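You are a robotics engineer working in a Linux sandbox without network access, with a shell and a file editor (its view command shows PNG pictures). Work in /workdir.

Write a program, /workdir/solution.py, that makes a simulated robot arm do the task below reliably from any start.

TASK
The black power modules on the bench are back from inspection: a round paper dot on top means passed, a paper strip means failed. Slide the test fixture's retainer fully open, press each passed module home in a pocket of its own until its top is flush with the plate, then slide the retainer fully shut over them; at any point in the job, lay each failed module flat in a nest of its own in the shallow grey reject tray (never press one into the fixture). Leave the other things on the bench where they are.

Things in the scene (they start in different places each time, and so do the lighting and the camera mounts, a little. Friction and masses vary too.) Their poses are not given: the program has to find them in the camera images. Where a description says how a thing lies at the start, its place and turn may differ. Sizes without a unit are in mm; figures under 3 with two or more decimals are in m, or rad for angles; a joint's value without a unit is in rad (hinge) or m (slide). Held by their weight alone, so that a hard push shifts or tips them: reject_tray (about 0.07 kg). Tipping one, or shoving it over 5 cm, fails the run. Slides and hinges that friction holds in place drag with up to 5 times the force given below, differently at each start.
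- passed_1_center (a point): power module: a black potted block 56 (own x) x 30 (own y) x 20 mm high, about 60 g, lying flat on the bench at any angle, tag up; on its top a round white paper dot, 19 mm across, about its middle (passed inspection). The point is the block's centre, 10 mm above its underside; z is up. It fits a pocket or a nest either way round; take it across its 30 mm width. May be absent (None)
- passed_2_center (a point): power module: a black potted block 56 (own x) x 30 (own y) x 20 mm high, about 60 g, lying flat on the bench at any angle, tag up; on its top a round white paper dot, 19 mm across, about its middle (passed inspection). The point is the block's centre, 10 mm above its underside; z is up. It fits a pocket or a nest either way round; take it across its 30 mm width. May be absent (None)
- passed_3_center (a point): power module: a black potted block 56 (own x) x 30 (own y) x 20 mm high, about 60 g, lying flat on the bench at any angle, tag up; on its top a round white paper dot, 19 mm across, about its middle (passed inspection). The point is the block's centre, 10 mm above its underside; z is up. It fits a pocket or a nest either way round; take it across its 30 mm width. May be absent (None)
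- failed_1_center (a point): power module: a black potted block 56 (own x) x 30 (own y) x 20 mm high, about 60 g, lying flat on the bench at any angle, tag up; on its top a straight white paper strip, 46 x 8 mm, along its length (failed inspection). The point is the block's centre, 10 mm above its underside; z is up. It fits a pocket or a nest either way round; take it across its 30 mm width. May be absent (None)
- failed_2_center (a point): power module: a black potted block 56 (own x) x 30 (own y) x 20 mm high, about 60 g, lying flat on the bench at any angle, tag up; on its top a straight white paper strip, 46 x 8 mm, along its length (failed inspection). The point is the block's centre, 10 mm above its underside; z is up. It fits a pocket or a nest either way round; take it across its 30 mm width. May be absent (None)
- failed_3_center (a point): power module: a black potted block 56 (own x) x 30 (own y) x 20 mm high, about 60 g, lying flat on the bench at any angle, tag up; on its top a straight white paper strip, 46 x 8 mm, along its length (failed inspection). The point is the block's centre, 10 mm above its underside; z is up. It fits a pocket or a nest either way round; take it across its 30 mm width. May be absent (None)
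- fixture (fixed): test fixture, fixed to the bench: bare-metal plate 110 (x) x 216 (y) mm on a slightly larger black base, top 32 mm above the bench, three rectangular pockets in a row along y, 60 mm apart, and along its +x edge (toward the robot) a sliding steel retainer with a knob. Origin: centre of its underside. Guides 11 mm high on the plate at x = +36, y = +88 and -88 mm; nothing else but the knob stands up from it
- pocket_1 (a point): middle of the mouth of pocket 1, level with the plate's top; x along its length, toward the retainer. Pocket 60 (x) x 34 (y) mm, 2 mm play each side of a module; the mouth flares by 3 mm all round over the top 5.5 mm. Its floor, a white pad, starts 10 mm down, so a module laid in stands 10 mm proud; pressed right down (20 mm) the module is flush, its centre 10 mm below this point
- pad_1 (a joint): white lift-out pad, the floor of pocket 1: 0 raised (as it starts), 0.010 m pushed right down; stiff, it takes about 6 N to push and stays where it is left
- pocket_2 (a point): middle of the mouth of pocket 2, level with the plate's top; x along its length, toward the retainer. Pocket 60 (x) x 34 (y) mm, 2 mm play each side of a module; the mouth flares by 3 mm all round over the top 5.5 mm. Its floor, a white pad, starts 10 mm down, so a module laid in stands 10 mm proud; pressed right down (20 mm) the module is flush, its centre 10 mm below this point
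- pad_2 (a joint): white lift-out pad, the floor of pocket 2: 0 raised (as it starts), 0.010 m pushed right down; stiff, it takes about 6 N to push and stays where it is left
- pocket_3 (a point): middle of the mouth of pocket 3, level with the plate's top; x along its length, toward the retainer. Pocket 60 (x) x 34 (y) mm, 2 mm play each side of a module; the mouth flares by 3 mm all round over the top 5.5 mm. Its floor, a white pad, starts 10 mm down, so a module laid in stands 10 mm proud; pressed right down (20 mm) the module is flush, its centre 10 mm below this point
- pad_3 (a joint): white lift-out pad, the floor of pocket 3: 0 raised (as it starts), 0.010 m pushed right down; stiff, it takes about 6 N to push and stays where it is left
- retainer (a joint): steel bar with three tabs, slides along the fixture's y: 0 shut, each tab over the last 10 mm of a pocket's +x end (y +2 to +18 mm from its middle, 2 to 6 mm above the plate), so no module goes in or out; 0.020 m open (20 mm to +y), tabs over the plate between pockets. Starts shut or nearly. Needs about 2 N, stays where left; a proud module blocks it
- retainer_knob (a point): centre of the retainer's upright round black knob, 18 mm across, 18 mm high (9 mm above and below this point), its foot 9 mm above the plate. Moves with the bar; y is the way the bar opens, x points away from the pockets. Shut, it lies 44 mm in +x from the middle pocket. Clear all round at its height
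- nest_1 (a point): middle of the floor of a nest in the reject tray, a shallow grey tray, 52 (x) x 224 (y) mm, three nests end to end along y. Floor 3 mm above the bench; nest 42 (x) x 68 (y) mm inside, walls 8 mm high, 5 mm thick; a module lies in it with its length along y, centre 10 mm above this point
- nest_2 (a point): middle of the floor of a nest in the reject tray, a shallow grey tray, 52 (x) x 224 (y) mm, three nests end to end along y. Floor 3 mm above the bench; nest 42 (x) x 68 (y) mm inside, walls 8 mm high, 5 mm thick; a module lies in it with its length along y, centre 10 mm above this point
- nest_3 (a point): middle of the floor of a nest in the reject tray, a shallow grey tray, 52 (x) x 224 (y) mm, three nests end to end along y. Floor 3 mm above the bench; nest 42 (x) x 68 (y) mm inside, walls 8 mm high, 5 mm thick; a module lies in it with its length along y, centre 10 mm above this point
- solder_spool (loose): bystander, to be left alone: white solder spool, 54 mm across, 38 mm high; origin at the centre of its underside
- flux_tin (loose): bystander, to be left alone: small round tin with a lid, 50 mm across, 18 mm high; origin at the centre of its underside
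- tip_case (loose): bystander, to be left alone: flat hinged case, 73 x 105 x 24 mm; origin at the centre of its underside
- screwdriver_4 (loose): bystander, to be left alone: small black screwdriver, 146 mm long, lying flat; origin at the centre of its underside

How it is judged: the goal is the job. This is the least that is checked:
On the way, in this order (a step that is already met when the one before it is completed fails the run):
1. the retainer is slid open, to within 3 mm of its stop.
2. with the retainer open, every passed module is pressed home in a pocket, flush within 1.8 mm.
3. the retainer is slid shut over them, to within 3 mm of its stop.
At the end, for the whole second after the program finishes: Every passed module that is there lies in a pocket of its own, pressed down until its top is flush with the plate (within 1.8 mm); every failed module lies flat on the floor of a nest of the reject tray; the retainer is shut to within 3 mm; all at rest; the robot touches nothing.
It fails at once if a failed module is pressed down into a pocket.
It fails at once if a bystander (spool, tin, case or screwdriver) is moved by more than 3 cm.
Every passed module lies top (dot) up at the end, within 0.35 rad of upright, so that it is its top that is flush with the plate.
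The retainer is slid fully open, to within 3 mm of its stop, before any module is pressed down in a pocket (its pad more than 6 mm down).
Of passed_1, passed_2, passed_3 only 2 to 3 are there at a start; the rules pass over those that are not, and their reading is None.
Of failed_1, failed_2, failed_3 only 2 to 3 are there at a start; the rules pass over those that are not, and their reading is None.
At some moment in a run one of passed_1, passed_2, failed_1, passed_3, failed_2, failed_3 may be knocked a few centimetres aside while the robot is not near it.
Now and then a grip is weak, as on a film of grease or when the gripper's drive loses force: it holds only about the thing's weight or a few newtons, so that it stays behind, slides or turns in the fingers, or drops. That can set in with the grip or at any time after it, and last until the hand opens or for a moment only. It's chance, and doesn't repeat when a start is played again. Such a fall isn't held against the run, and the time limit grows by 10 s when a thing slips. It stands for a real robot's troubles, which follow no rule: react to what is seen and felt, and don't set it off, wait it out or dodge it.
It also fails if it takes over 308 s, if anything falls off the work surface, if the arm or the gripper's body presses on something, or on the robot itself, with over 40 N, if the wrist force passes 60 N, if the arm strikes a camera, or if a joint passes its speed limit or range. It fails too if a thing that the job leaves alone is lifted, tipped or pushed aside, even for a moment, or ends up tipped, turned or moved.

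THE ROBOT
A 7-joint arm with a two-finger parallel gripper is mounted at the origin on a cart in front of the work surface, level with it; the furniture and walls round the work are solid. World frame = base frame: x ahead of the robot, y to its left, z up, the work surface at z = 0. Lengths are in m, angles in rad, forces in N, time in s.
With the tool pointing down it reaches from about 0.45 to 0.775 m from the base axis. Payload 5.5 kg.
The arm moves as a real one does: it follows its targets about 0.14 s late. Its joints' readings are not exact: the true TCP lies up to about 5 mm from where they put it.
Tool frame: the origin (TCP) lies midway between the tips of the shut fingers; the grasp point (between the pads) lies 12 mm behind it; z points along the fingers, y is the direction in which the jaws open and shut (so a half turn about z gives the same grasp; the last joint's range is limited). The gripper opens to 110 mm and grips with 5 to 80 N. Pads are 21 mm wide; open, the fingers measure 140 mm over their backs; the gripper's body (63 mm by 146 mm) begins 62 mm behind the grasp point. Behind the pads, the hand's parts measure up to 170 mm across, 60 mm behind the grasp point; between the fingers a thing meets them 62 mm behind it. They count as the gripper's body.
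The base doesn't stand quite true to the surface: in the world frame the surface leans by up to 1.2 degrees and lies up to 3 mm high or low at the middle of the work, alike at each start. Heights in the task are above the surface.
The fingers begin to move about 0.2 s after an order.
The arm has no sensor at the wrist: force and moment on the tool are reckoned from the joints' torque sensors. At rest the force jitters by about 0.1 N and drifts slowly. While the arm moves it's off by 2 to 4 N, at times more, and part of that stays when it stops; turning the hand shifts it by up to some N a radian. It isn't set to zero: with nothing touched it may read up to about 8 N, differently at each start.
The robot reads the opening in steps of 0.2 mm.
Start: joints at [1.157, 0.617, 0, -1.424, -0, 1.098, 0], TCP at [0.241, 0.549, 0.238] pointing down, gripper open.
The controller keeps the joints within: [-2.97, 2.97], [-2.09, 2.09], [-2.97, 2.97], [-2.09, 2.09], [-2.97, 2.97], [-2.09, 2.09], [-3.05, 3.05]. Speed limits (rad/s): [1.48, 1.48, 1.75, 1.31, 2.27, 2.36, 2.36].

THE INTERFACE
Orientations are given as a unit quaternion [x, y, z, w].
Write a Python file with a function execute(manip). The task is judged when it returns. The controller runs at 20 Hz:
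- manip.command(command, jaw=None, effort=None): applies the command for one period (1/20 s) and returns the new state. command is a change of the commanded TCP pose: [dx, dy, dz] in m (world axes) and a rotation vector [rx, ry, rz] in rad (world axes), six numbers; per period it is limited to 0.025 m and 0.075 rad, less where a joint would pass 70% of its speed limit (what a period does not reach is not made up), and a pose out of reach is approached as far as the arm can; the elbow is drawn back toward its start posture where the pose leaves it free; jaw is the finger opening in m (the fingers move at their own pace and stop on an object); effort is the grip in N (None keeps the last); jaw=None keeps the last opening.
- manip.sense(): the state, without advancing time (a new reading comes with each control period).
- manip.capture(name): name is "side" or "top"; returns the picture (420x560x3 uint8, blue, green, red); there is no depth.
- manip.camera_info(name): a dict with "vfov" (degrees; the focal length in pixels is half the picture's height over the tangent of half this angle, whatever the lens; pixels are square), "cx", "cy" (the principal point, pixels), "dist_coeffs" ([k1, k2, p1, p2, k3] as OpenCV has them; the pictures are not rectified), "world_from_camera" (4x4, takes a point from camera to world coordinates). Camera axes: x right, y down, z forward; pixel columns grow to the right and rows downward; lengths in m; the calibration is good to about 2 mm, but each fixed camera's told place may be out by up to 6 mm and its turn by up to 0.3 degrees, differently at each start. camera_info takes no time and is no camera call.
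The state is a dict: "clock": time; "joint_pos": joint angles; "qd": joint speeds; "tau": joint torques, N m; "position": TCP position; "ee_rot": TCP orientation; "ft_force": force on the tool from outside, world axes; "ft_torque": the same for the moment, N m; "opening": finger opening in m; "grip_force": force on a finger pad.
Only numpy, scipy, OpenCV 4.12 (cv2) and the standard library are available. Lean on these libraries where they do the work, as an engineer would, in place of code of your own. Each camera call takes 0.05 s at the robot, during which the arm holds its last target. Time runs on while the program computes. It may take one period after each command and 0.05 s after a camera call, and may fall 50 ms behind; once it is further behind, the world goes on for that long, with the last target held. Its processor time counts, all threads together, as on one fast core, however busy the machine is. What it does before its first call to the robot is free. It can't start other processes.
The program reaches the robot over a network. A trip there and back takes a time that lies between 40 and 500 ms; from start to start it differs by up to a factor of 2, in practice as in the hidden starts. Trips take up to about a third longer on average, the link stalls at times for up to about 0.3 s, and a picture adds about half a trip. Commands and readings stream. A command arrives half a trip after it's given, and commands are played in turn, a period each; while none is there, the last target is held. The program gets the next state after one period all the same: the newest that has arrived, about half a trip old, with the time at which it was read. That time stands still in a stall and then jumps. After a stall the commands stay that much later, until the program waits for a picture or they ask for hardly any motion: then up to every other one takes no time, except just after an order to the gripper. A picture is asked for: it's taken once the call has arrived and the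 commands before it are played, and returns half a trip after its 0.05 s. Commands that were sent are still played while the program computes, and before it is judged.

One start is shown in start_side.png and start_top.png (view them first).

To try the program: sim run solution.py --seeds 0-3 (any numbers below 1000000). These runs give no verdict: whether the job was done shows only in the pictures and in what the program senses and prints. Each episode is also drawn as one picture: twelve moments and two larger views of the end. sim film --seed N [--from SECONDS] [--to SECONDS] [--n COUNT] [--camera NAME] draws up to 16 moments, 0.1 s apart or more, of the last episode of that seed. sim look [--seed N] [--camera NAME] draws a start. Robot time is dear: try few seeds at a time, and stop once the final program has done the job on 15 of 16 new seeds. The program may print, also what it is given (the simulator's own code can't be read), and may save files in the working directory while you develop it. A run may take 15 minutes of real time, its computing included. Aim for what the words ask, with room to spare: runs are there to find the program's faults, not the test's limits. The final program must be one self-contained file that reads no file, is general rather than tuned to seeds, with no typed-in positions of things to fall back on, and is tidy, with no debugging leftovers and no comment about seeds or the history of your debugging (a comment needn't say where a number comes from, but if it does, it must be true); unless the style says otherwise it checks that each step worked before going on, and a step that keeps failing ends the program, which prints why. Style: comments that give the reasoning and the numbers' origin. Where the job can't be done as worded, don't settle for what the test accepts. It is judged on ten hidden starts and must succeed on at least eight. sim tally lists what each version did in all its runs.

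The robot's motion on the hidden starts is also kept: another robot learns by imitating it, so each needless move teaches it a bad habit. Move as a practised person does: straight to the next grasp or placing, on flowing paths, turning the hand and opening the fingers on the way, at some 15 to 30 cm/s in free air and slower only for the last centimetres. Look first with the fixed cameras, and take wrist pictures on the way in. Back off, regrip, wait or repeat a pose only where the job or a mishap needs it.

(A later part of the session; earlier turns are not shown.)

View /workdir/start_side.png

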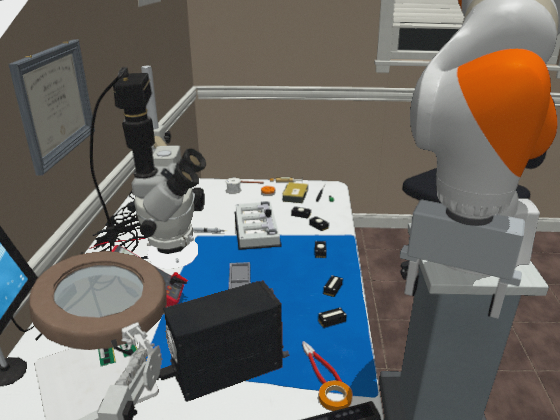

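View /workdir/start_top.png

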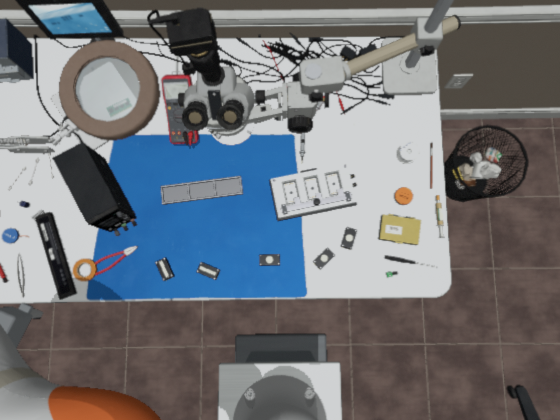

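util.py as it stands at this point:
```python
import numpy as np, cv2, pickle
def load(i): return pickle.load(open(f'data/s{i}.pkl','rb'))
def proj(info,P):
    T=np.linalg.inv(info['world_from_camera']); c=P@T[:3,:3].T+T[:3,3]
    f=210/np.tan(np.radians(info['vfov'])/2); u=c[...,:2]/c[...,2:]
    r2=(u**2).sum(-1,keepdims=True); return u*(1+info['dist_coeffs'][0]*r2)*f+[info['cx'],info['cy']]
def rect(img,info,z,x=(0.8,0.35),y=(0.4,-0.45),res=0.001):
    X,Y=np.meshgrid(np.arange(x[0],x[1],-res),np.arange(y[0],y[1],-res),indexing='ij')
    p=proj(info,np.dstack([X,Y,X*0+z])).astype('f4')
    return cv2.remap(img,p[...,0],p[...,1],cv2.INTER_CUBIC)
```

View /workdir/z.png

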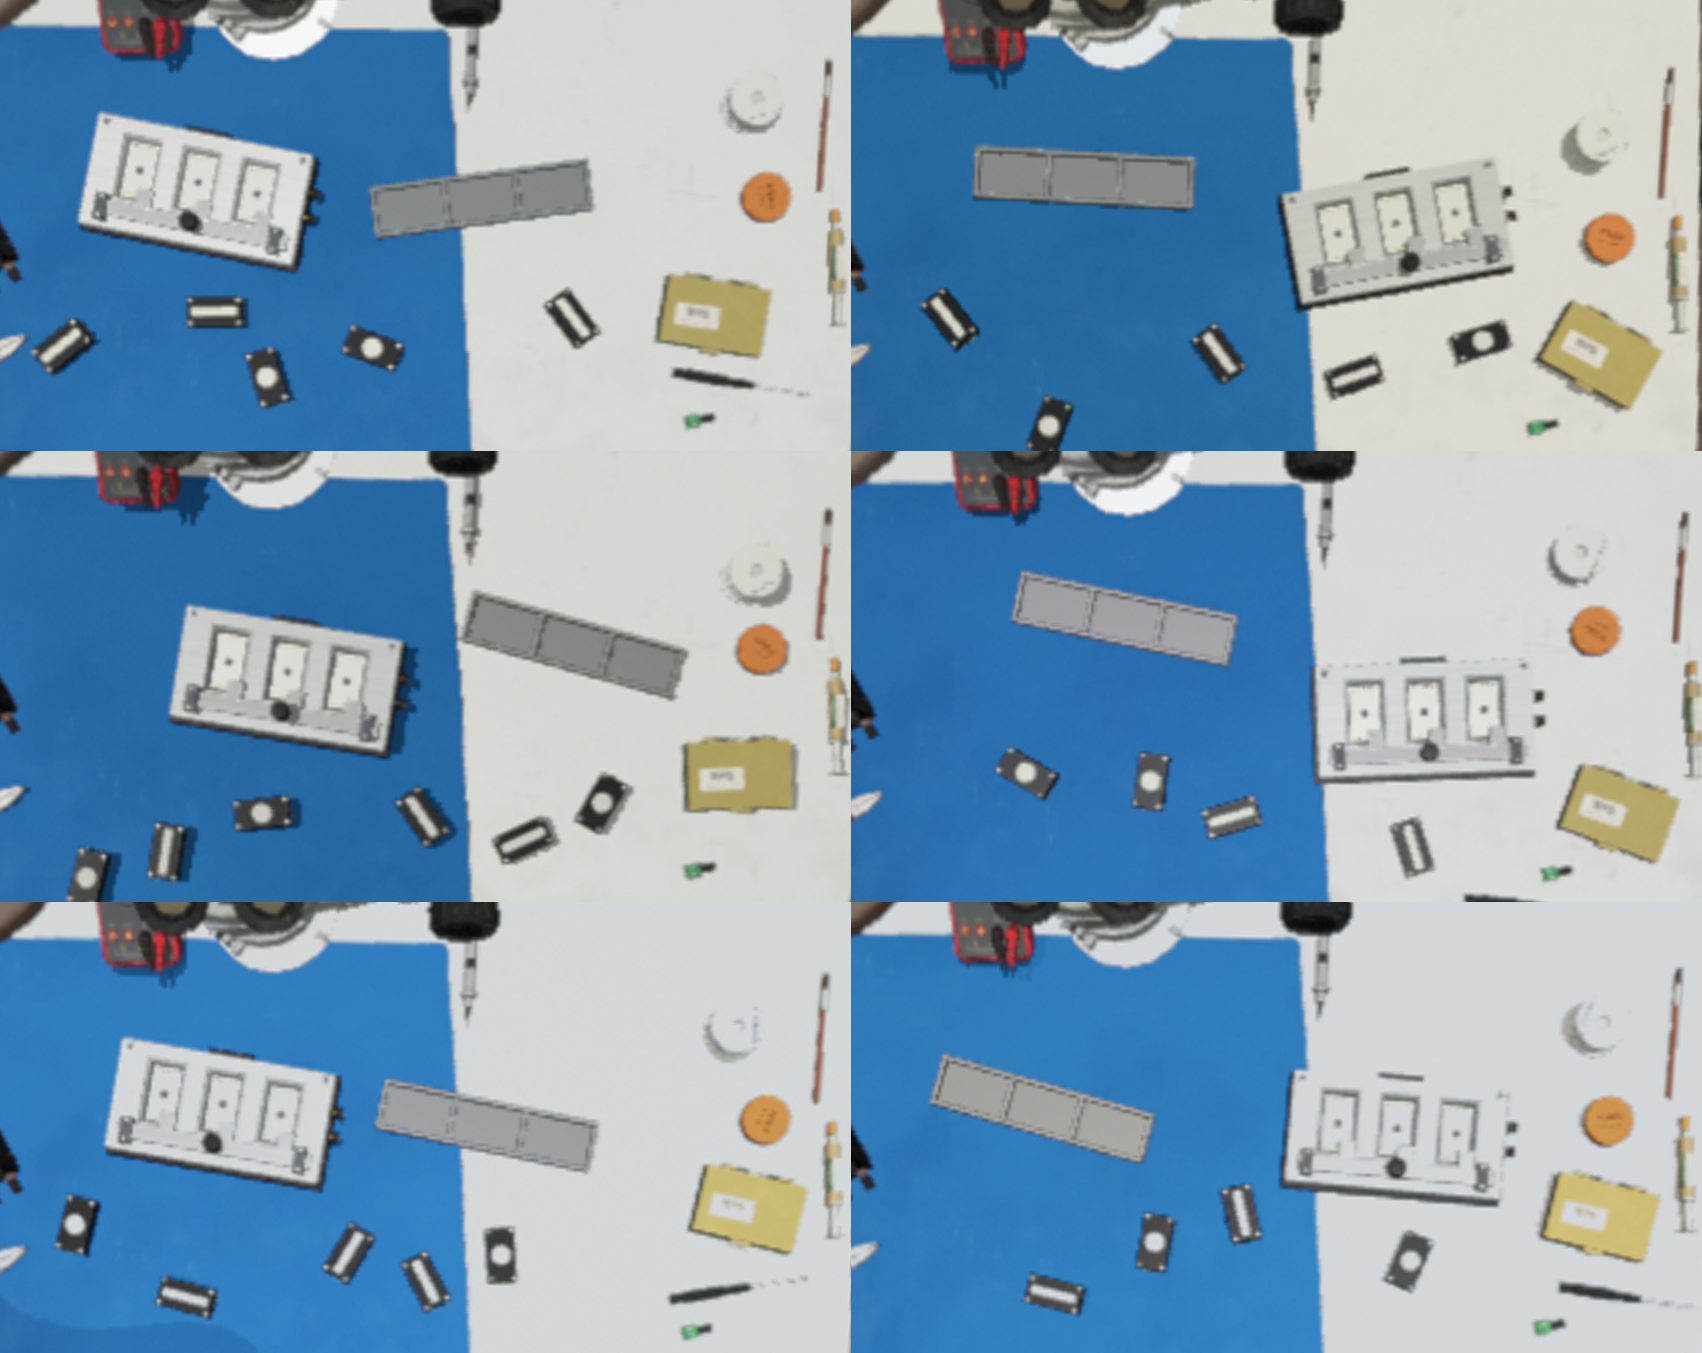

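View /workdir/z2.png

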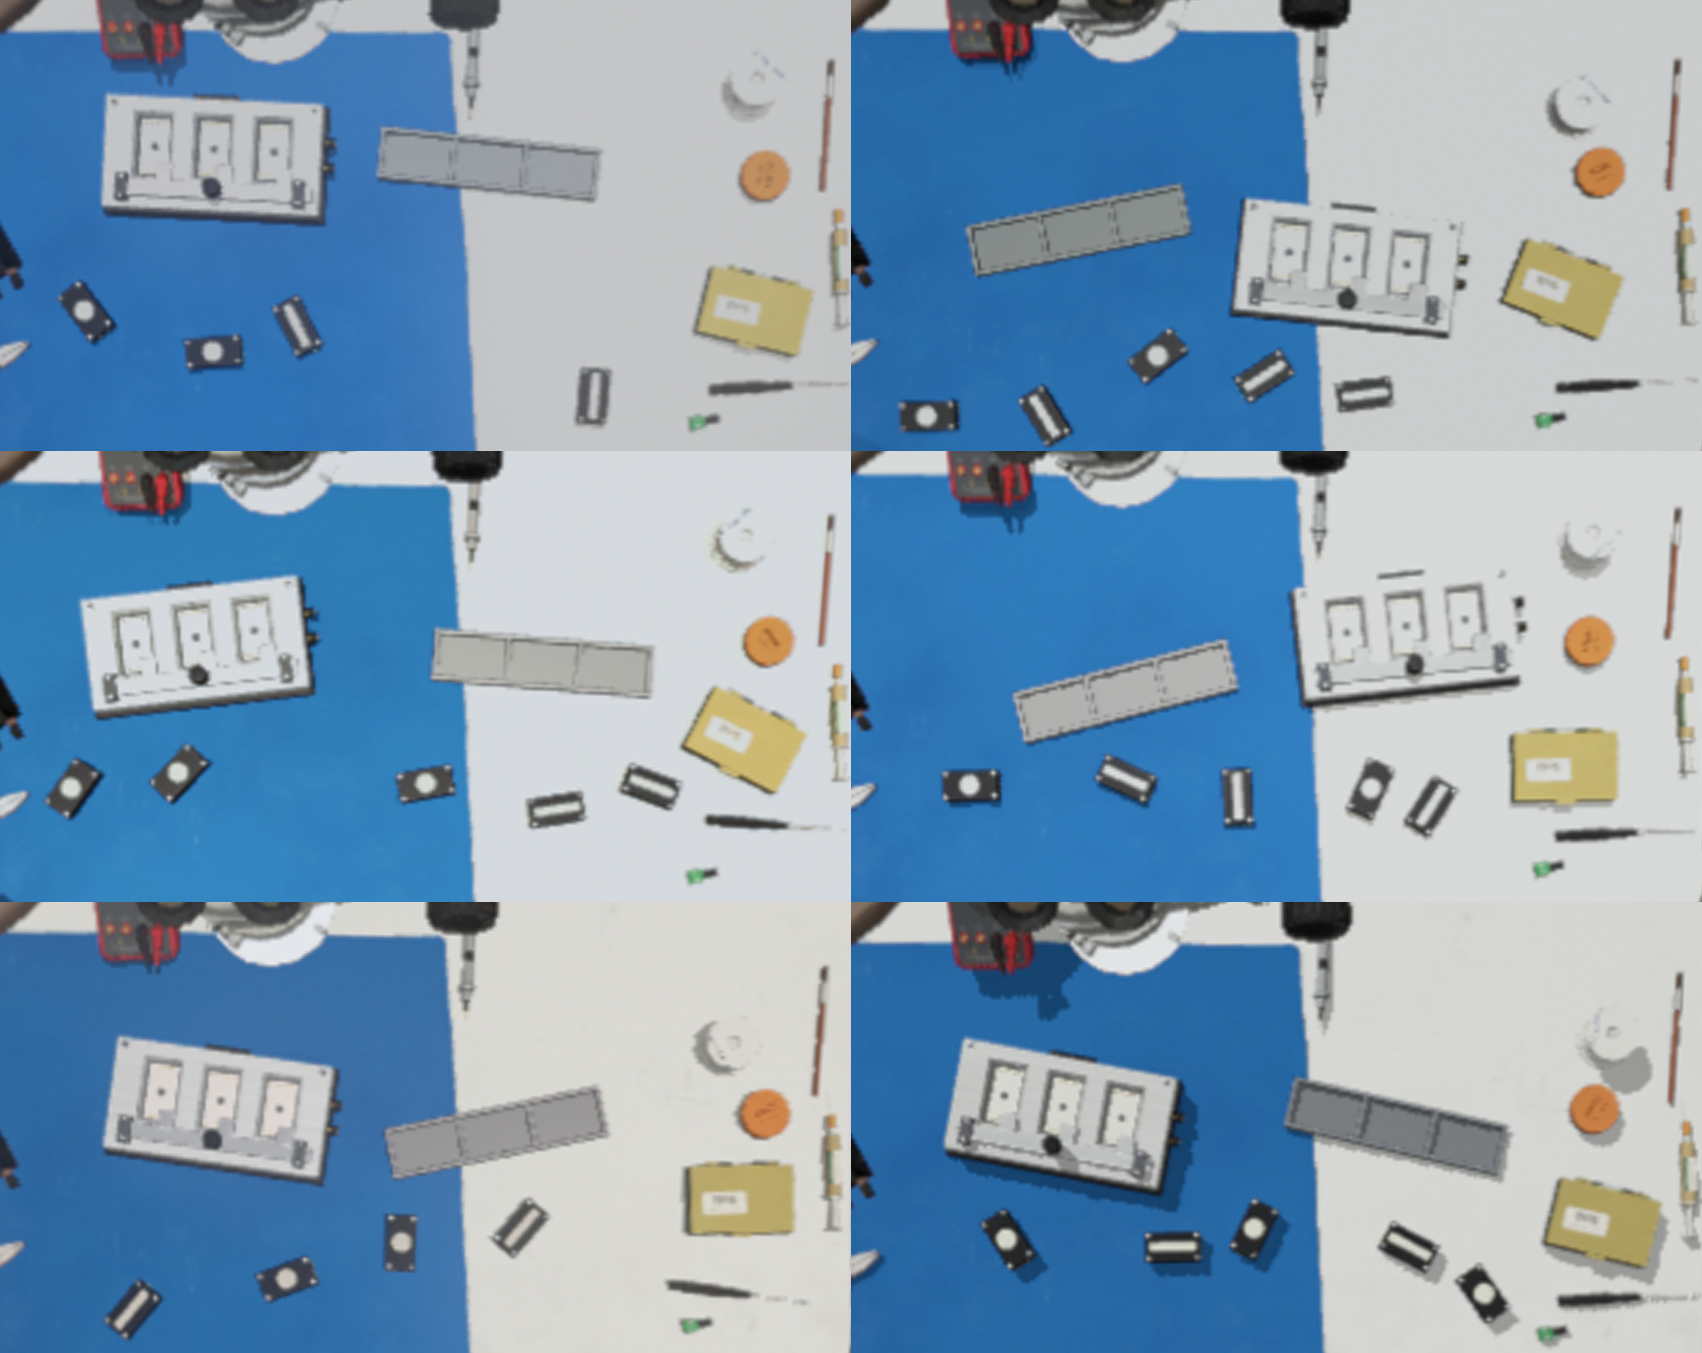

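```bash
cd /workdir; python3 - <<'E'
from util import *
ims=[]
for i,(x,y) in [(0,(0.61,0.2)),(9,(0.61,-0.155)),(5,(0.575,-0.145)),(11,(0.58,0.185))]:
    d=load(i); ims.append(rect(d['top'][0],d['top_i'],0.032,(x+.09,x-.09),(y+.14,y-.14),0.0003333)[:540,:840])
cv2.imwrite('z.png',np.vstack([np.hstack(ims[:2]),np.hstack(ims[2:])]))
d=load(0);a=rect(d['top'][0],d['top_i'],0.02,(.52,.38),(.38,-.22),0.00035)
d=load(11);b=rect(d['top'][0],d['top_i'],0.02,(.52,.38),(.3,-.3),0.00035)
d=load(8);c=rect(d['top'][0],d['top_i'],0.02,(.65,.42),(.3,-.3),0.00035)
cv2.imwrite('z2.png',np.vstack([a[:,:1700],b[:,:1700],c[:,:1700]]))
E
```

View /workdir/z.png

View /workdir/z2.png

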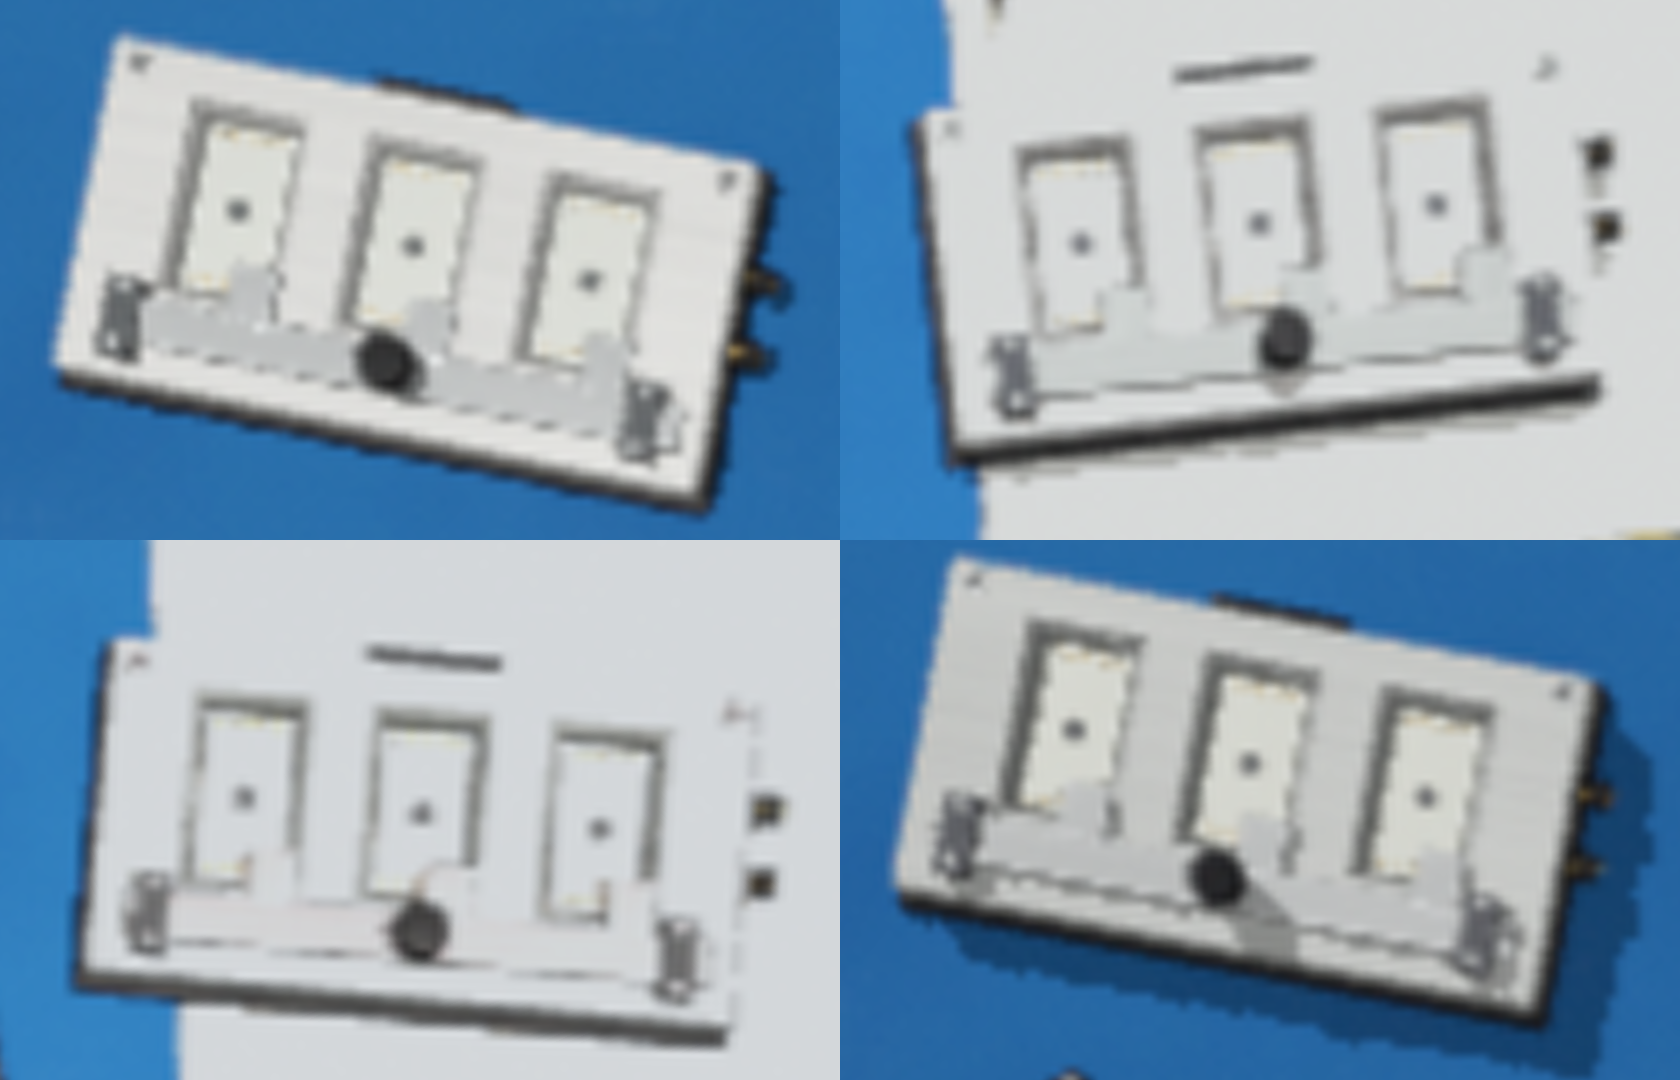

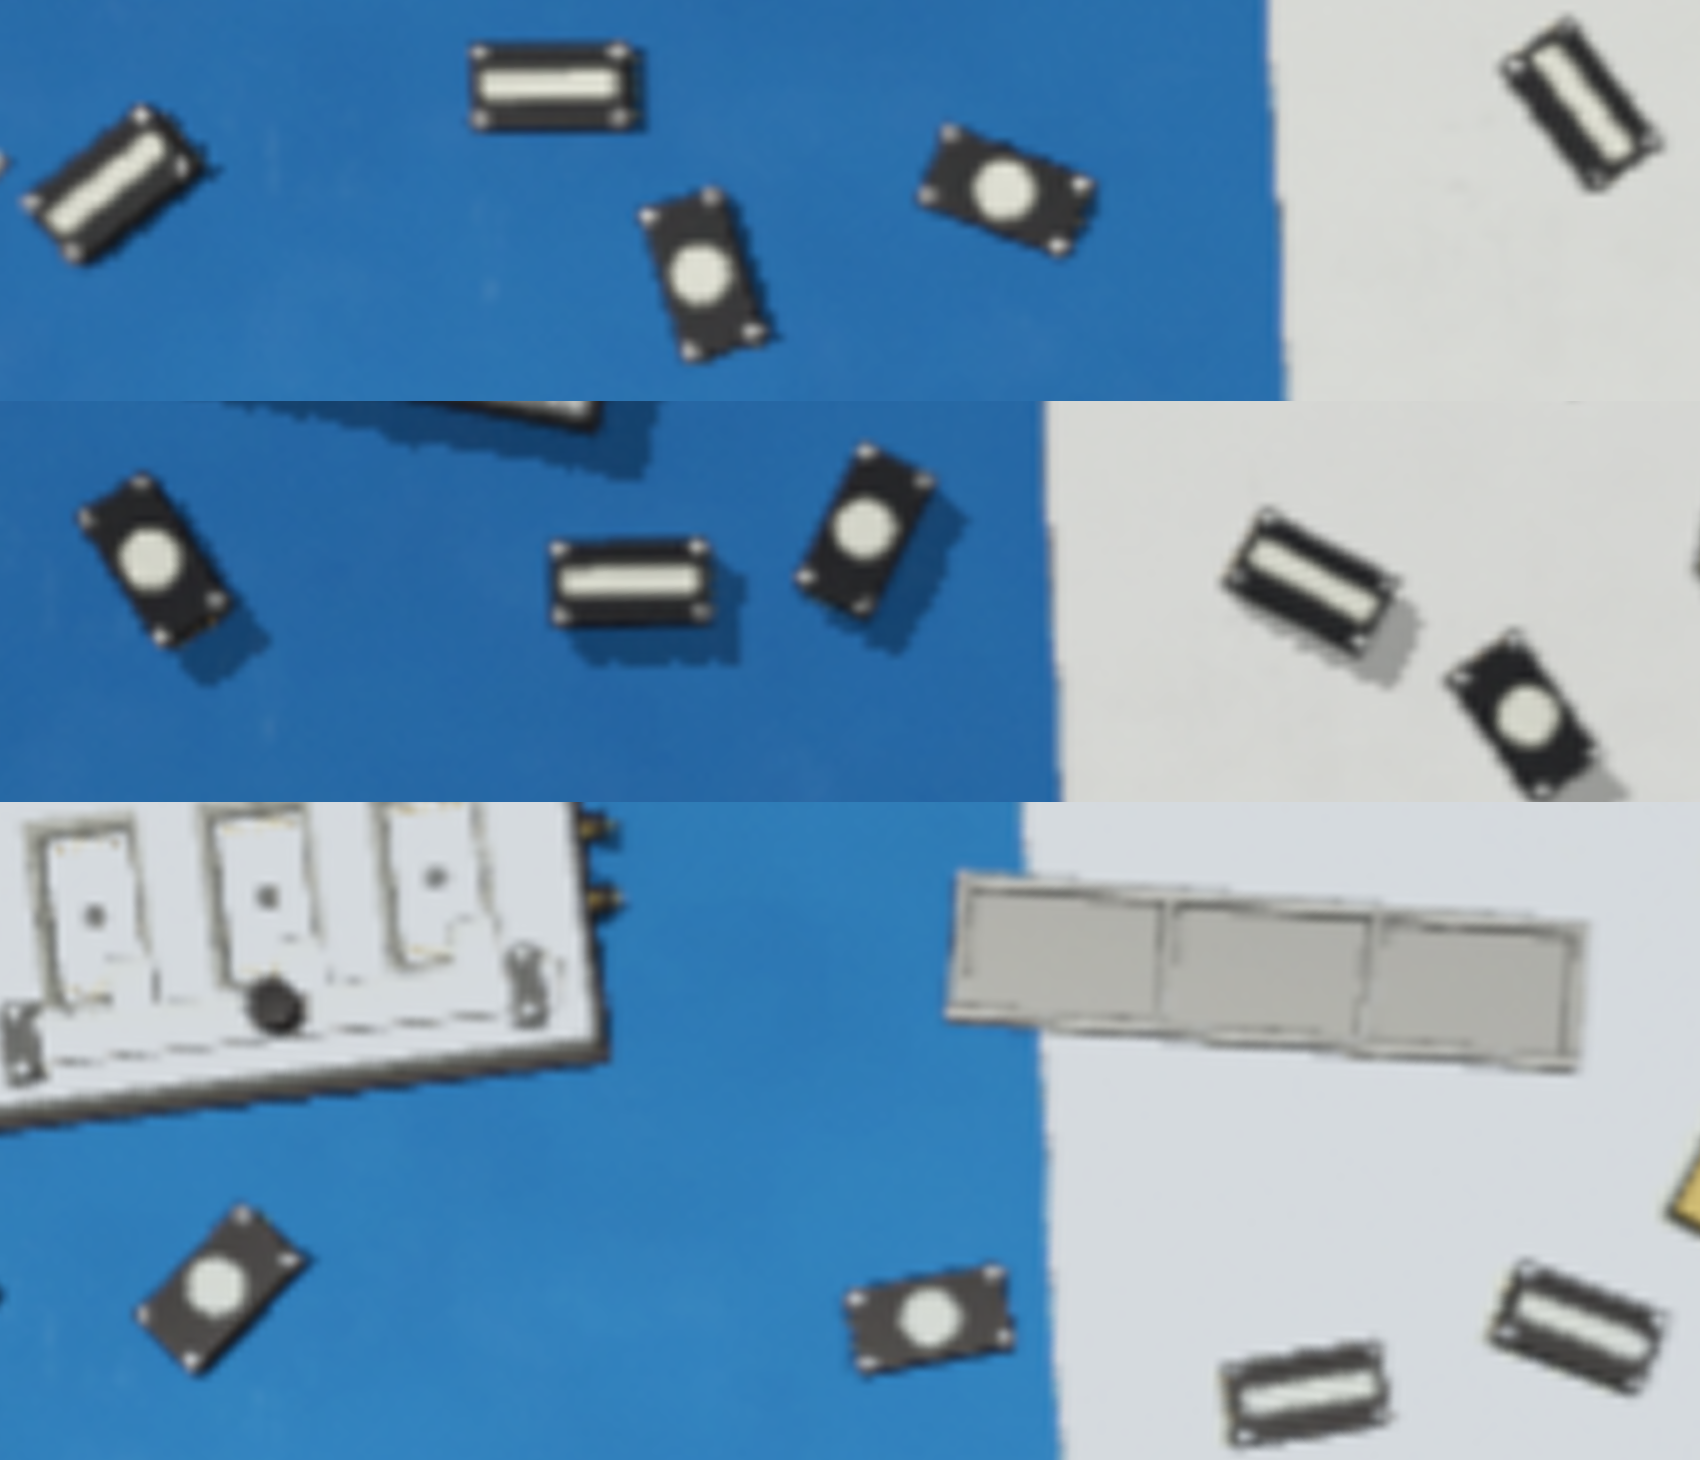

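```bash
cd /workdir; cat > vis.py <<'E'
import cv2
import numpy as np
from scipy.optimize import least_squares
from scipy.special import expit

MM = 1e-3
BENCH_PLANE = (0.0, 0.0, 0.0)
MODULE = np.array([56, 30, 20]) * MM
PLATE_TOP = 32 * MM
PAD_TOP = 22 * MM
POCKET_PITCH = 60 * MM
KNOB_X = 44 * MM
KNOB_Z = 50 * MM
KNOB_D = 18 * MM
TRAY = np.array([52, 224, 11]) * MM
SEARCH = (0.30, 0.78, -0.42, 0.42)

def bench_z(xy):
    xy = np.asarray(xy)
    return BENCH_PLANE[0] + BENCH_PLANE[1] * (xy[..., 0] - 0.55) + BENCH_PLANE[2] * xy[..., 1]

def rot2(a):
    return np.array([[np.cos(a), -np.sin(a)], [np.sin(a), np.cos(a)]])

def to_world(pose, local):
    return np.asarray(local) @ rot2(pose[2]).T + pose[:2]

def to_local(pose, xy):
    return (np.asarray(xy)[..., :2] - pose[:2]) @ rot2(pose[2])

def grid(xs, ys):
    return np.stack(np.meshgrid(xs, ys, indexing="ij"), -1)

def soft_box(p, hx, hy, blur):
    return expit((hx - abs(p[..., 0])) / blur) * expit((hy - abs(p[..., 1])) / blur)

def soft_disc(p, r, blur):
    return expit((r - np.hypot(p[..., 0], p[..., 1])) / blur)

class Camera:
    def __init__(self, info, rows=420):
        f = rows / 2 / np.tan(np.radians(info["vfov"]) / 2)
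        self.f, self.c = f, np.array([info["cx"], info["cy"]])
        self.k1 = info["dist_coeffs"][0]
        T = np.asarray(info["world_from_camera"])
        self.R, self.eye = T[:3, :3], T[:3, 3]

    def pixels(self, xy, height):
        xy = np.asarray(xy)
        p = (np.concatenate([xy, (bench_z(xy) + height)[..., None]], -1) - self.eye) @ self.R
        u = p[..., :2] / p[..., 2:]
        return u * (1 + self.k1 * (u * u).sum(-1, keepdims=True)) * self.f + self.c

    def sample(self, image, xy, height):
        uv = self.pixels(xy, height).astype(np.float32)
        return cv2.remap(image, uv, None, cv2.INTER_CUBIC, borderMode=cv2.BORDER_REPLICATE)

    def lean(self, xy):
        return (np.asarray(xy)[:2] - self.eye[:2]) / self.eye[2]

STEP = 2.5 * MM
def templates(draw, half, angles, soft=STEP):
    out = []
    for a in angles:
        n = np.ceil(abs(rot2(a)) @ half / STEP).astype(int)
        p = grid(np.arange(-n[0], n[0] + 1), np.arange(-n[1], n[1] + 1)) * STEP @ rot2(a)
        mask = (abs(p) <= half).all(-1)
        t = draw(p)
        t = (t - t[mask].mean()) * mask
        out.append((a, (t / np.linalg.norm(t)).astype(np.float32), mask.astype(np.float32)))
    return out

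def correlate(image, bank, floor):
    best = np.full(image.shape, -1, np.float32); angle = np.zeros(image.shape)
    for a, t, mask in bank:
        f = lambda im, k: cv2.filter2D(im, -1, k, borderType=cv2.BORDER_REPLICATE)
        n = mask.sum()
        var = f(image * image, mask) - f(image, mask) ** 2 / n
        s = f(image, t) / np.sqrt(np.maximum(var, 0) + n * floor ** 2)
        angle[s > best] = a
        best = np.maximum(best, s)
    return best, angle

def draw_tag(p, passed, blur):
    return soft_disc(p, 9.5 * MM, blur) if passed else soft_box(p, 23 * MM, 4 * MM, blur)

def draw_fixture(p):
    b = 1.0 * MM
    dark = soft_disc(p - [KNOB_X - 4 * MM, 1*MM], KNOB_D / 2, 1.5*b) * 1.0
    for y in (-1, 0, 1):
        q = p - [0, y * POCKET_PITCH]
        dark += 0.35 * (soft_box(q, 33 * MM, 20 * MM, b) - soft_box(q, 28 * MM, 15 * MM, b)) * (q[..., 0] < 22 * MM)
        dark += 0.6 * soft_disc(q, 3 * MM, b)
    for y in (-88 * MM, 88 * MM):
        dark += 0.5 * soft_box(p - [KNOB_X - 2*MM, y], 13 * MM, 6 * MM, b)
    return -dark

def draw_tray(p):
    b = 1.0 * MM
    e = soft_box(p, TRAY[0] / 2 + 2 * MM, TRAY[1] / 2 + 2 * MM, b)
    for y in (-1, 0, 1):
        e -= soft_box(p - [0, y * 73 * MM], 18 * MM, 31 * MM, b)
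    return e

GRID = grid(np.arange(SEARCH[0], SEARCH[1], STEP), np.arange(SEARCH[2], SEARCH[3], STEP))
FIXTURE_BANK = templates(draw_fixture, np.array([50, 100]) * MM, np.pi + np.radians(np.arange(-32, 33, 4)))
TRAY_BANK = templates(draw_tray, TRAY[:2] / 2 + 9 * MM, np.radians(np.arange(-32, 33, 4)))
MODULE_BANK = {k: templates(lambda p: draw_tag(p, k, MM) - soft_box(p, *MODULE[:2] / 2, MM), MODULE[:2] / 2 + 4 * MM, np.radians(np.arange(0, 180, 15))) for k in (True, False)}

def value(picture):
    return picture.max(2).astype(np.float32)

def peak(score, angle):
    i = np.unravel_index(score.argmax(), score.shape)
    return np.r_[GRID[i], angle[i]], float(score[i])

def dark_spot(cam, v, xy, height, radius, reach):
    d = np.arange(-reach - radius - 3*MM, reach + radius + 3.1*MM, 0.5 * MM)
    pts = grid(d, d) + xy
    patch = cam.sample(v, pts, height)
    k = np.arange(-radius - 3*MM, radius + 3.1*MM, 0.5 * MM)
    t = -soft_disc(grid(k, k), radius, 0.8 * MM).astype(np.float32)
    s = cv2.matchTemplate(patch, t, cv2.TM_CCOEFF_NORMED)
    i = np.array(np.unravel_index(s.argmax(), s.shape))
    return xy + d[i] - k[0], float(s.max())

def find_fixture(cam, picture):
    v = value(picture)
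    pose, score = peak(*correlate(cam.sample(v, GRID, PLATE_TOP), FIXTURE_BANK, 5))
    spots = [dark_spot(cam, v, to_world(pose, [0, y * POCKET_PITCH]), PAD_TOP, 3 * MM, 7 * MM) for y in (-1, 0, 1)]
    marks = np.array([s[0] for s in spots])
    along = marks[2] - marks[0]
    fine = np.r_[marks.mean(0), np.arctan2(-along[0], along[1])]
    knob, ks = dark_spot(cam, v, to_world(fine, [KNOB_X, 0]), KNOB_Z, KNOB_D / 2 + .5*MM, 8 * MM)
    return fine, score, [round(s[1],2) for s in spots], np.linalg.norm(along), to_local(fine, knob), ks

def edges(image):
    image = image.astype(np.float32)
    g = cv2.Sobel(image, -1, 1, 0) ** 2 + cv2.Sobel(image, -1, 0, 1) ** 2
    return np.sqrt(g.sum(2) / 3) / 8

def find_tray(cam, picture):
    e = np.minimum(edges(cam.sample(picture, GRID, TRAY[2] / 2)), 10)
    pose, score = peak(*correlate(e, TRAY_BANK, 1))
    img = picture.astype(np.float32)
    for _ in range(2):
        rows, rhs = [], []
        out = np.arange(-8, 8.1, 0.5) * MM
        for axis, count in ((0, 20), (1, 6)):
            for side in (-1, 1):
                ts = np.linspace(-1, 1, count) * (TRAY[1 - axis] / 2 - 9 * MM)
                loc = grid(side * (TRAY[axis] / 2 + out), ts)
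                if axis: loc = loc[..., ::-1]
                normal = rot2(pose[2])[:, axis] * side
                # The outline is the rim on the far side from the camera and the foot on the near side.
                h = TRAY[2] if normal @ cam.lean(to_world(pose, loc[16, count // 2])) > 0 else 0
                prof = cam.sample(img, to_world(pose, loc), h)
                diff = np.linalg.norm(prof - prof[-3:].mean(0), axis=2)
                for j, t in enumerate(ts):
                    level = 0.5 * np.median(diff[:14, j])
                    above = np.nonzero(diff[:, j] > level)[0]
                    if level < 5 or not len(above): continue
                    d = side * (out[above[-1]] + 0.25 * MM)
                    rows.append([1, 0, -t, side] if axis == 0 else [0, 1, t, side]); rhs.append(d)
        A, b = np.array(rows), np.array(rhs)
        x = least_squares(lambda x: (A @ x - b) / MM, np.zeros(4), loss="soft_l1", f_scale=0.5).x
        pose = np.r_[to_world(pose, x[:2]), pose[2] + x[2]]
    return pose, score, x[3], np.median(abs(A@x-b))

def fit_module(cam, v, pose, passed, base=0.0):
    loc = grid(np.arange(-36, 36.1, 2), np.arange(-22, 22.1, 2)) * MM
    pts = to_world(pose, loc)
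    seen = cam.sample(v, pts, base + MODULE[2]).ravel()
    pts = pts.reshape(-1, 2)
    drop = cam.lean(pose) * MODULE[2]
    b = 0.85 * MM
    def residual(x):
        at = pose + [x[0] * MM, x[1] * MM, x[2] * 0.03]
        p = to_local(at, pts)
        top = soft_box(p, *MODULE[:2] / 2, b)
        d = drop @ rot2(at[2])
        body = np.maximum(top, soft_box(p + d, *MODULE[:2] / 2, b))
        rest = 1 - body
        A = np.stack([rest, rest * p[:, 0], rest * p[:, 1], body - top, top,
                      soft_disc(abs(p) - [24.5 * MM, 11.5 * MM], 2.2 * MM, b), draw_tag(p - x[3:5] * MM, passed, b)], 1)
        c = np.linalg.solve(A.T @ A + 1e-9 * np.eye(7), A.T @ seen)
        residual.c = c
        return np.r_[A @ c - seen, 10 * x[3:5]]
    r = least_squares(residual, np.zeros(5), method="lm", xtol=1e-3, ftol=1e-3)
    x = r.x
    return pose + [x[0] * MM, x[1] * MM, x[2] * 0.03], 1 - r.fun.var() / seen.var(), x[3:], residual.c

def find_modules(cam, picture):
    v = value(picture)
    flat = cam.sample(v, GRID, MODULE[2])
    (s1, a1), (s0, a0) = (correlate(flat, MODULE_BANK[k], 10) for k in (True, False))
    score, angle = np.maximum(s1, s0), np.where(s1 > s0, a1, a0)
    out = []
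    while True:
        pose, s = peak(score, angle)
        if s < 0.5: break
        i = np.unravel_index(score.argmax(), score.shape)
        passed = bool(s1[i] > s0[i])
        score[np.linalg.norm(GRID - pose[:2], axis=2) < 25 * MM] = 0
        out.append((passed, s, min(s1[i], s0[i])) + fit_module(cam, v, pose, passed))
    return out
E
cat > tv.py <<'E'
from util import *; import vis,time
np.set_printoptions(precision=4,suppress=True,linewidth=200); cv2.setNumThreads(1)
ims=[]
for i in range(12):
    d=load(i); cam=vis.Camera(d['top_i']); im=d['top'][0]
    t=time.process_time(); f=vis.find_fixture(cam,im); t1=time.process_time(); tr=vis.find_tray(cam,im); t2=time.process_time(); ms=vis.find_modules(cam,im); t3=time.process_time()
    print(i,'T %.2f %.2f %.2f'%(t1-t,t2-t1,t3-t2)); print('  F',*f); print('  T',*tr)
    for m in ms: print('   ',m[0],'%.2f %.2f'%m[1:3],m[3],'%.2f'%m[4],m[5].round(1),m[6][[0,3,4,5,6]].round())
E
python3 tv.py
```

```text
0 T 1.01 0.68 1.13
  F [0.6202 0.2038 2.9452] 0.8126630187034607 [0.98, 0.98, 0.98] 0.12018747648317468 [0.0446 0.0047] 0.9017501473426819
  T [ 0.6065 -0.082   0.1242] 0.655454158782959 -2.777861423691124e-05 0.0002636963960317609
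    True 0.82 0.47 [0.4537 0.0278 1.2072] 0.95 [0.7 0.3] [171.  68.  63. 109. 168.]
    False 0.78 0.53 [ 0.4834 -0.1734  0.6428] 0.96 [ 0.4 -0.9] [217. 161.  63.  70. 172.]
    True 0.76 0.41 [0.4247 0.134  0.2953] 0.95 [-0.2  1.1] [169.  23.  64. 108. 165.]
    False 0.75 0.35 [0.4908 0.1869 1.5828] 0.95 [1.2 0.2] [170.  43.  68.  83. 168.]
    False 0.60 0.47 [ 0.7691  0.2241 -0.1184] 0.58 [-4.9  2.2] [128. 198.  81.   2.  31.]
    False 0.58 0.33 [0.456  0.3422 2.2451] 0.95 [ 0.4 -0.2] [170.  25.  70.  91. 164.]
    True 0.52 0.38 [0.5673 0.2204 2.6234] 0.38 [ 1.9 -5.7] [186. 184. 119. 104.  89.]
1 T 0.73 0.64 1.48
  F [ 0.5792 -0.146  -2.9616] 0.7395657300949097 [0.98, 0.96, 0.99] 0.11981332101148498 [0.0454 0.0023] 0.9292604923248291
  T [ 0.628   0.1706 -0.0554] 0.6849923133850098 0.00031140134206996247 0.0003288637688902107
    True 0.91 0.61 [ 0.4603 -0.2323  1.8722] 0.97 [-1.3 -0.3] [218. 104.  57.  83. 161.]
    False 0.89 0.61 [ 0.4246 -0.1034  1.9037] 0.96 [-1.3 -0.3] [218. 152.  63.  65. 162.]
    True 0.82 0.47 [0.3744 0.2043 2.7884] 0.97 [-0.3 -0.3] [163.  83.  47.  78. 174.]
    False 0.75 0.44 [0.4479 0.0334 0.6347] 0.93 [-0. -1.] [159.  81.  56.  77. 170.]
    False 0.67 0.36 [0.4842 0.3066 0.6655] 0.95 [-0.1 -0.4] [158.  38.  50. 103. 178.]
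    False 0.61 0.43 [ 0.6195 -0.1392  1.7344] 0.55 [-0.6 -0.6] [209. 205. 153.  66.  61.]
    True 0.54 0.34 [ 0.5267 -0.0847  1.8623] 0.33 [-2.4 -0.5] [184. 231. 155.  -3.  32.]
    False 0.51 0.33 [ 0.5369 -0.2268  1.7502] 0.49 [4.5 0.9] [194. 238. 128. -47.  73.]
    False 0.51 0.42 [ 0.4363 -0.3124  0.9393] 0.54 [-3.3 -4.9] [204. 232. 147. -14.  46.]
2 T 0.59 0.73 1.44
  F [0.5815 0.1137 2.9773] 0.7381449341773987 [0.98, 0.98, 0.98] 0.12045415988122306 [0.0443 0.0041] 0.888698935508728
  T [ 0.6113 -0.1759 -0.2687] 0.6541433930397034 -0.00023696311445484952 0.0003702046676930102
    True 0.90 0.58 [ 0.4494 -0.2034  2.6086] 0.94 [-0.3 -0.5] [198. 147.  48.  94. 160.]
    False 0.83 0.55 [ 0.4123 -0.1255  1.993 ] 0.93 [ 1.5 -0.7] [205.  74.  60.  71. 159.]
    True 0.76 0.41 [0.4394 0.1398 1.6694] 0.92 [0.6 0.2] [155.  26.  65.  98. 141.]
    False 0.70 0.36 [ 0.4362 -0.0232  0.6101] 0.89 [0.6 1.6] [147.  13.  61.  74. 152.]
    True 0.60 0.33 [ 0.3746  0.3162 -0.2403] 0.91 [-0.5  0.7] [159.  24.  77. 100. 129.]
    False 0.60 0.24 [ 0.3262 -0.2208  1.5774] 0.75 [1.1 0.8] [154. 178.  88. -27. 135.]
    False 0.56 0.33 [0.4009 0.2369 2.9876] 0.91 [ 0.4 -0.4] [158.  21.  75.  97. 137.]
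    False 0.55 0.21 [ 0.326  -0.2399  1.5664] 0.74 [-4.1  0.2] [151. 130.  92. -27. 130.]
    True 0.55 0.51 [ 0.5826 -0.2674  2.83  ] 0.69 [-0.1 -1.4] [191. 196. 126.   2.   7.]
    True 0.55 0.54 [ 0.6331 -0.0824  2.9126] 0.70 [0.  2.4] [179. 254. 124.   9.  15.]
    True 0.51 0.39 [0.5266 0.1194 2.9394] 0.34 [ 1.7 -0.4] [173. 177. 112.  62.  69.]
3 T 0.72 0.65 1.09
  F [ 0.5413 -0.174  -3.1054] 0.7547281384468079 [0.97, 0.98, 0.97] 0.12078679214743637 [ 0.044 -0.   ] 0.9414240717887878
  T [ 0.6386  0.1297 -0.2027] 0.7268043756484985 -8.485492570339896e-05 0.00026000814493933836
    False 0.92 0.62 [ 0.4049 -0.1626  0.3055] 0.98 [-0.6 -0.6] [218. 156.  97.  46. 127.]
    False 0.84 0.48 [0.4357 0.0199 1.8599] 0.97 [0.4 0.3] [183.  86.  97.  72. 132.]
    True 0.79 0.45 [0.4806 0.2282 1.0313] 0.97 [-0.3  0.3] [176.  45.  83.  78. 142.]
    True 0.77 0.43 [0.472  0.1021 3.0019] 0.96 [0.5 0.2] [181.  66.  92.  73. 132.]
    False 0.61 0.40 [ 0.5827 -0.1735  1.5951] 0.50 [ 1.4 -0.5] [214. 208. 162.  64.  64.]
    True 0.53 0.31 [ 0.5026 -0.2498  1.56  ] 0.33 [ 1.6 -0.9] [192. 233. 162.  33.  35.]
    False 0.51 0.36 [ 0.483  -0.1101  1.5971] 0.37 [-5.8  0.1] [194. 246. 152. -37.  73.]
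    False 0.51 0.31 [ 0.487  -0.2247  1.5909] 0.27 [-0.1 -0.3] [194. 211. 160. -18.  64.]
    False 0.50 0.33 [ 0.7651  0.2422 -0.0309] 0.69 [-6.8 -2.4] [100. 131.  59.  12.  94.]
4 T 0.62 0.72 1.19
  F [0.5998 0.1793 2.9691] 0.787336528301239 [0.97, 0.96, 0.97] 0.11914573166470054 [0.0442 0.0016] 0.9456762671470642
  T [ 0.5809 -0.0877 -0.207 ] 0.6992167830467224 -0.0001919198050878875 0.0004704267213683171
    True 0.91 0.57 [ 0.4479 -0.1009  0.0638] 0.98 [ 0.6 -0.6] [217. 211.  72.  92. 149.]
    False 0.90 0.58 [0.4507 0.0522 2.5945] 0.96 [ 0.3 -0.4] [195. 103.  75.  69. 152.]
    False 0.88 0.56 [ 0.4216 -0.0254  0.477 ] 0.96 [0.4 0.1] [197. 141.  78.  87. 149.]
    False 0.87 0.55 [0.4064 0.2174 1.308 ] 0.96 [-0.   0.4] [194.  62.  73. 100. 154.]
    True 0.75 0.47 [0.4796 0.3283 2.9042] 0.96 [ 0.3 -0.3] [193.  48.  65. 116. 159.]
    True 0.54 0.50 [ 0.5593 -0.1799  2.9202] 0.67 [ 0.1 -1.8] [200. 211. 152.   6.  11.]
    False 0.51 0.29 [0.6416 0.173  1.4485] 0.43 [1.2 0.3] [205. 208. 162.  49.  71.]
5 T 0.71 0.73 1.17
  F [ 0.5758 -0.1467  3.0548] 0.8265743851661682 [0.98, 0.97, 0.98] 0.11965795176822142 [0.045  0.0001] 0.9351291656494141
  T [ 0.5989  0.2132 -0.2782] 0.7492221593856812 -0.00018271353657053587 0.00013025795610589836
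    True 0.86 0.55 [ 0.4429 -0.1591  2.7325] 0.97 [-0.4  1.3] [216. 142.  85.  79. 136.]
    True 0.86 0.53 [0.4619 0.0979 2.9632] 0.98 [0.1 0.1] [191.  89.  79.  90. 144.]
    False 0.83 0.50 [0.4912 0.0108 0.2228] 0.95 [-0.4 -0.5] [189.  80.  85. 102. 141.]
    False 0.82 0.49 [0.4097 0.1999 1.3268] 0.97 [-0.1  0.4] [193.  73.  83.  83. 143.]
    False 0.57 0.35 [ 0.6172 -0.1504  1.4769] 0.50 [ 0.3 -1. ] [218. 209. 167.  70.  66.]
6 T 0.73 0.65 1.27
  F [0.6535 0.1877 3.0968] 0.7858870029449463 [0.97, 0.98, 0.97] 0.11982810746608753 [0.0453 0.0041] 0.9055764079093933
  T [ 0.6417 -0.0894 -0.1056] 0.6326758861541748 0.0003728666605748153 0.00045312935006686404
    False 0.85 0.56 [ 0.405  -0.195  -0.0858] 0.97 [ 0.5 -0.4] [198. 132.  98.  42. 103.]
    False 0.81 0.52 [0.4759 0.105  0.4642] 0.97 [ 0.2 -0.2] [180.  75.  92.  59. 109.]
    True 0.78 0.48 [0.4496 0.1899 1.6601] 0.97 [-0.  -0.5] [178.  76.  84.  64. 116.]
    True 0.74 0.46 [0.4913 0.3194 0.6455] 0.97 [ 0.2 -0. ] [177.  64.  77.  85. 124.]
    False 0.50 0.30 [0.6959 0.187  1.5681] 0.42 [-1.3 -0.7] [189. 186. 154.  48.  57.]
    False 0.50 0.38 [0.7638 0.246  0.021 ] 0.74 [-4.9 -2.5] [101. 141.  74.  46.  81.]
7 T 0.54 0.58 1.20
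  F [ 0.5435 -0.0972  3.0415] 0.7899788618087769 [0.96, 0.97, 0.97] 0.11880224063481094 [0.0448 0.0021] 0.9698538184165955
  T [0.5749 0.1758 0.1975] 0.7375670075416565 0.0001784758823120171 0.0002147546274097093
    False 0.87 0.54 [ 0.4254 -0.0131  2.1472] 0.98 [-0.1  0.1] [176.  80.  73.  82. 139.]
    True 0.84 0.50 [0.4458 0.0949 2.2309] 0.98 [0.  0.1] [176.  68.  71.  83. 139.]
    False 0.81 0.50 [0.3853 0.2094 0.5477] 0.97 [-0.6  0.1] [177.  53.  71.  83. 144.]
    True 0.81 0.44 [0.3849 0.3275 1.598 ] 0.96 [0.5 0.2] [171.  59.  66.  80. 143.]
    False 0.80 0.56 [ 0.4067 -0.1142  1.6993] 0.98 [-0.6  0.1] [205. 174.  75.  64. 137.]
    False 0.58 0.36 [ 0.5848 -0.102   1.4696] 0.52 [ 0.2 -0.4] [205. 198. 153.  71.  68.]
8 T 0.61 0.62 1.28
  F [ 0.6165  0.2065 -3.0299] 0.8000421524047852 [0.98, 0.96, 0.98] 0.11995520031437472 [0.0453 0.0029] 0.9326450824737549
  T [ 0.5927 -0.1446 -0.0842] 0.672236979007721 -0.00024920940557963245 0.0004629730485954147
    False 0.85 0.60 [ 0.443  -0.1573  1.7239] 0.98 [-0.9 -0.3] [223. 167.  82.  72. 144.]
    True 0.84 0.54 [ 0.4697 -0.0256  1.7517] 0.98 [0.2 0.1] [190.  89.  80.  98. 142.]
    False 0.80 0.58 [ 0.4662 -0.2532  1.2104] 0.96 [-0.5 -0.6] [224. 134.  76.  98. 151.]
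    True 0.77 0.46 [0.4808 0.2243 2.3798] 0.97 [ 0.3 -0. ] [187.  46.  79.  92. 145.]
    True 0.70 0.42 [0.4656 0.3322 2.5253] 0.97 [0.8 0. ] [186.  39.  77.  85. 146.]
9 T 0.60 0.57 1.00
  F [ 0.6278 -0.1555 -3.031 ] 0.8180881142616272 [0.98, 0.97, 0.98] 0.11956314062115277 [0.0461 0.0008] 0.9011474847793579
  T [0.5645 0.1282 0.251 ] 0.6836658120155334 0.000818128550366673 0.00040507259452997996
    False 0.88 0.62 [ 0.4468 -0.1817  2.575 ] 0.96 [-0.9 -0.3] [217.  93.  82.  80. 145.]
    True 0.87 0.58 [ 0.4639 -0.1204  2.7237] 0.97 [-0.7 -0.3] [216.  86.  79.  88. 143.]
    False 0.74 0.41 [0.4563 0.0142 0.0512] 0.93 [ 0.3 -0.2] [186.  17.  87.  76. 140.]
    True 0.73 0.41 [0.4675 0.2849 1.609 ] 0.95 [-0.3 -0.4] [177.  48.  67. 120. 157.]
    False 0.72 0.42 [0.4741 0.1274 1.1418] 0.94 [ 0.4 -0.8] [181.  38.  77.  79. 152.]
    False 0.58 0.36 [ 0.6692 -0.1518  1.6476] 0.50 [ 0.9 -1.3] [216. 209. 165.  69.  68.]
10 T 0.69 0.62 1.08
  F [0.6038 0.1813 2.9978] 0.7177909016609192 [0.98, 0.98, 0.98] 0.12007060744459991 [0.0442 0.0021] 0.960042417049408
  T [ 0.5743 -0.0966  0.1986] 0.7066566944122314 -0.00018714264713957587 0.00040761442518344297
    False 0.86 0.63 [ 0.4766 -0.1214  2.4206] 0.97 [-0.3  1. ] [215. 140.  89.  80. 122.]
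    True 0.86 0.49 [ 0.4615  0.0003 -0.0341] 0.97 [-0.  -1.1] [170. 101.  80.  76. 125.]
    True 0.84 0.49 [0.4248 0.1152 1.9222] 0.98 [-0.1  0.3] [168.  92.  75.  98. 130.]
    False 0.74 0.42 [0.3939 0.2715 2.45  ] 0.97 [0.4 0.2] [167.  78.  72.  75. 137.]
    True 0.54 0.51 [ 0.5917 -0.1896  0.2309] 0.70 [-0.8  1.9] [204. 170. 147.  27.   9.]
11 T 0.58 0.62 1.18
  F [0.5977 0.19   2.9542] 0.7487747073173523 [0.98, 0.98, 0.98] 0.12048758612274324 [0.045  0.0027] 0.9231398701667786
  T [ 0.5782 -0.148  -0.2222] 0.6180810332298279 0.0014359484109359945 0.00045669003400130204
    True 0.87 0.56 [ 0.4088 -0.2337  0.6063] 0.95 [ 0.4 -1.4] [204. 190.  49. 100. 172.]
    False 0.80 0.50 [ 0.4562 -0.1596  1.0807] 0.94 [ 0.7 -1. ] [199. 101.  55.  86. 170.]
    True 0.80 0.43 [ 0.4747 -0.0029  2.6877] 0.95 [-0.6 -0.8] [152.  51.  48.  98. 171.]
    True 0.75 0.43 [0.4648 0.2467 0.5774] 0.95 [0.5 0.7] [157.  43.  47.  87. 176.]
    False 0.73 0.35 [0.457  0.0797 1.5894] 0.94 [-0.1 -0.3] [148.  44.  53. 101. 171.]
    True 0.54 0.51 [ 0.5959 -0.0546  2.8944] 0.50 [0.8 3.1] [155. 163. 109. -27.  23.]
    False 0.54 0.31 [0.6399 0.1833 1.4395] 0.47 [1.1 0.5] [185. 193. 140.  52.  77.]
    True 0.53 0.48 [ 0.5557 -0.2403  3.0174] 0.65 [ 0.3 -2.3] [187. 151. 118.   0.  10.]
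    True 0.52 0.28 [0.5424 0.2104 2.3673] 0.47 [-0.6 -5.8] [171. 121.  95.  31.  83.]
    False 0.50 0.48 [0.5419 0.0762 2.931 ] 0.51 [ 0.2 10.7] [167. 169.  88. -12.  39.]
```

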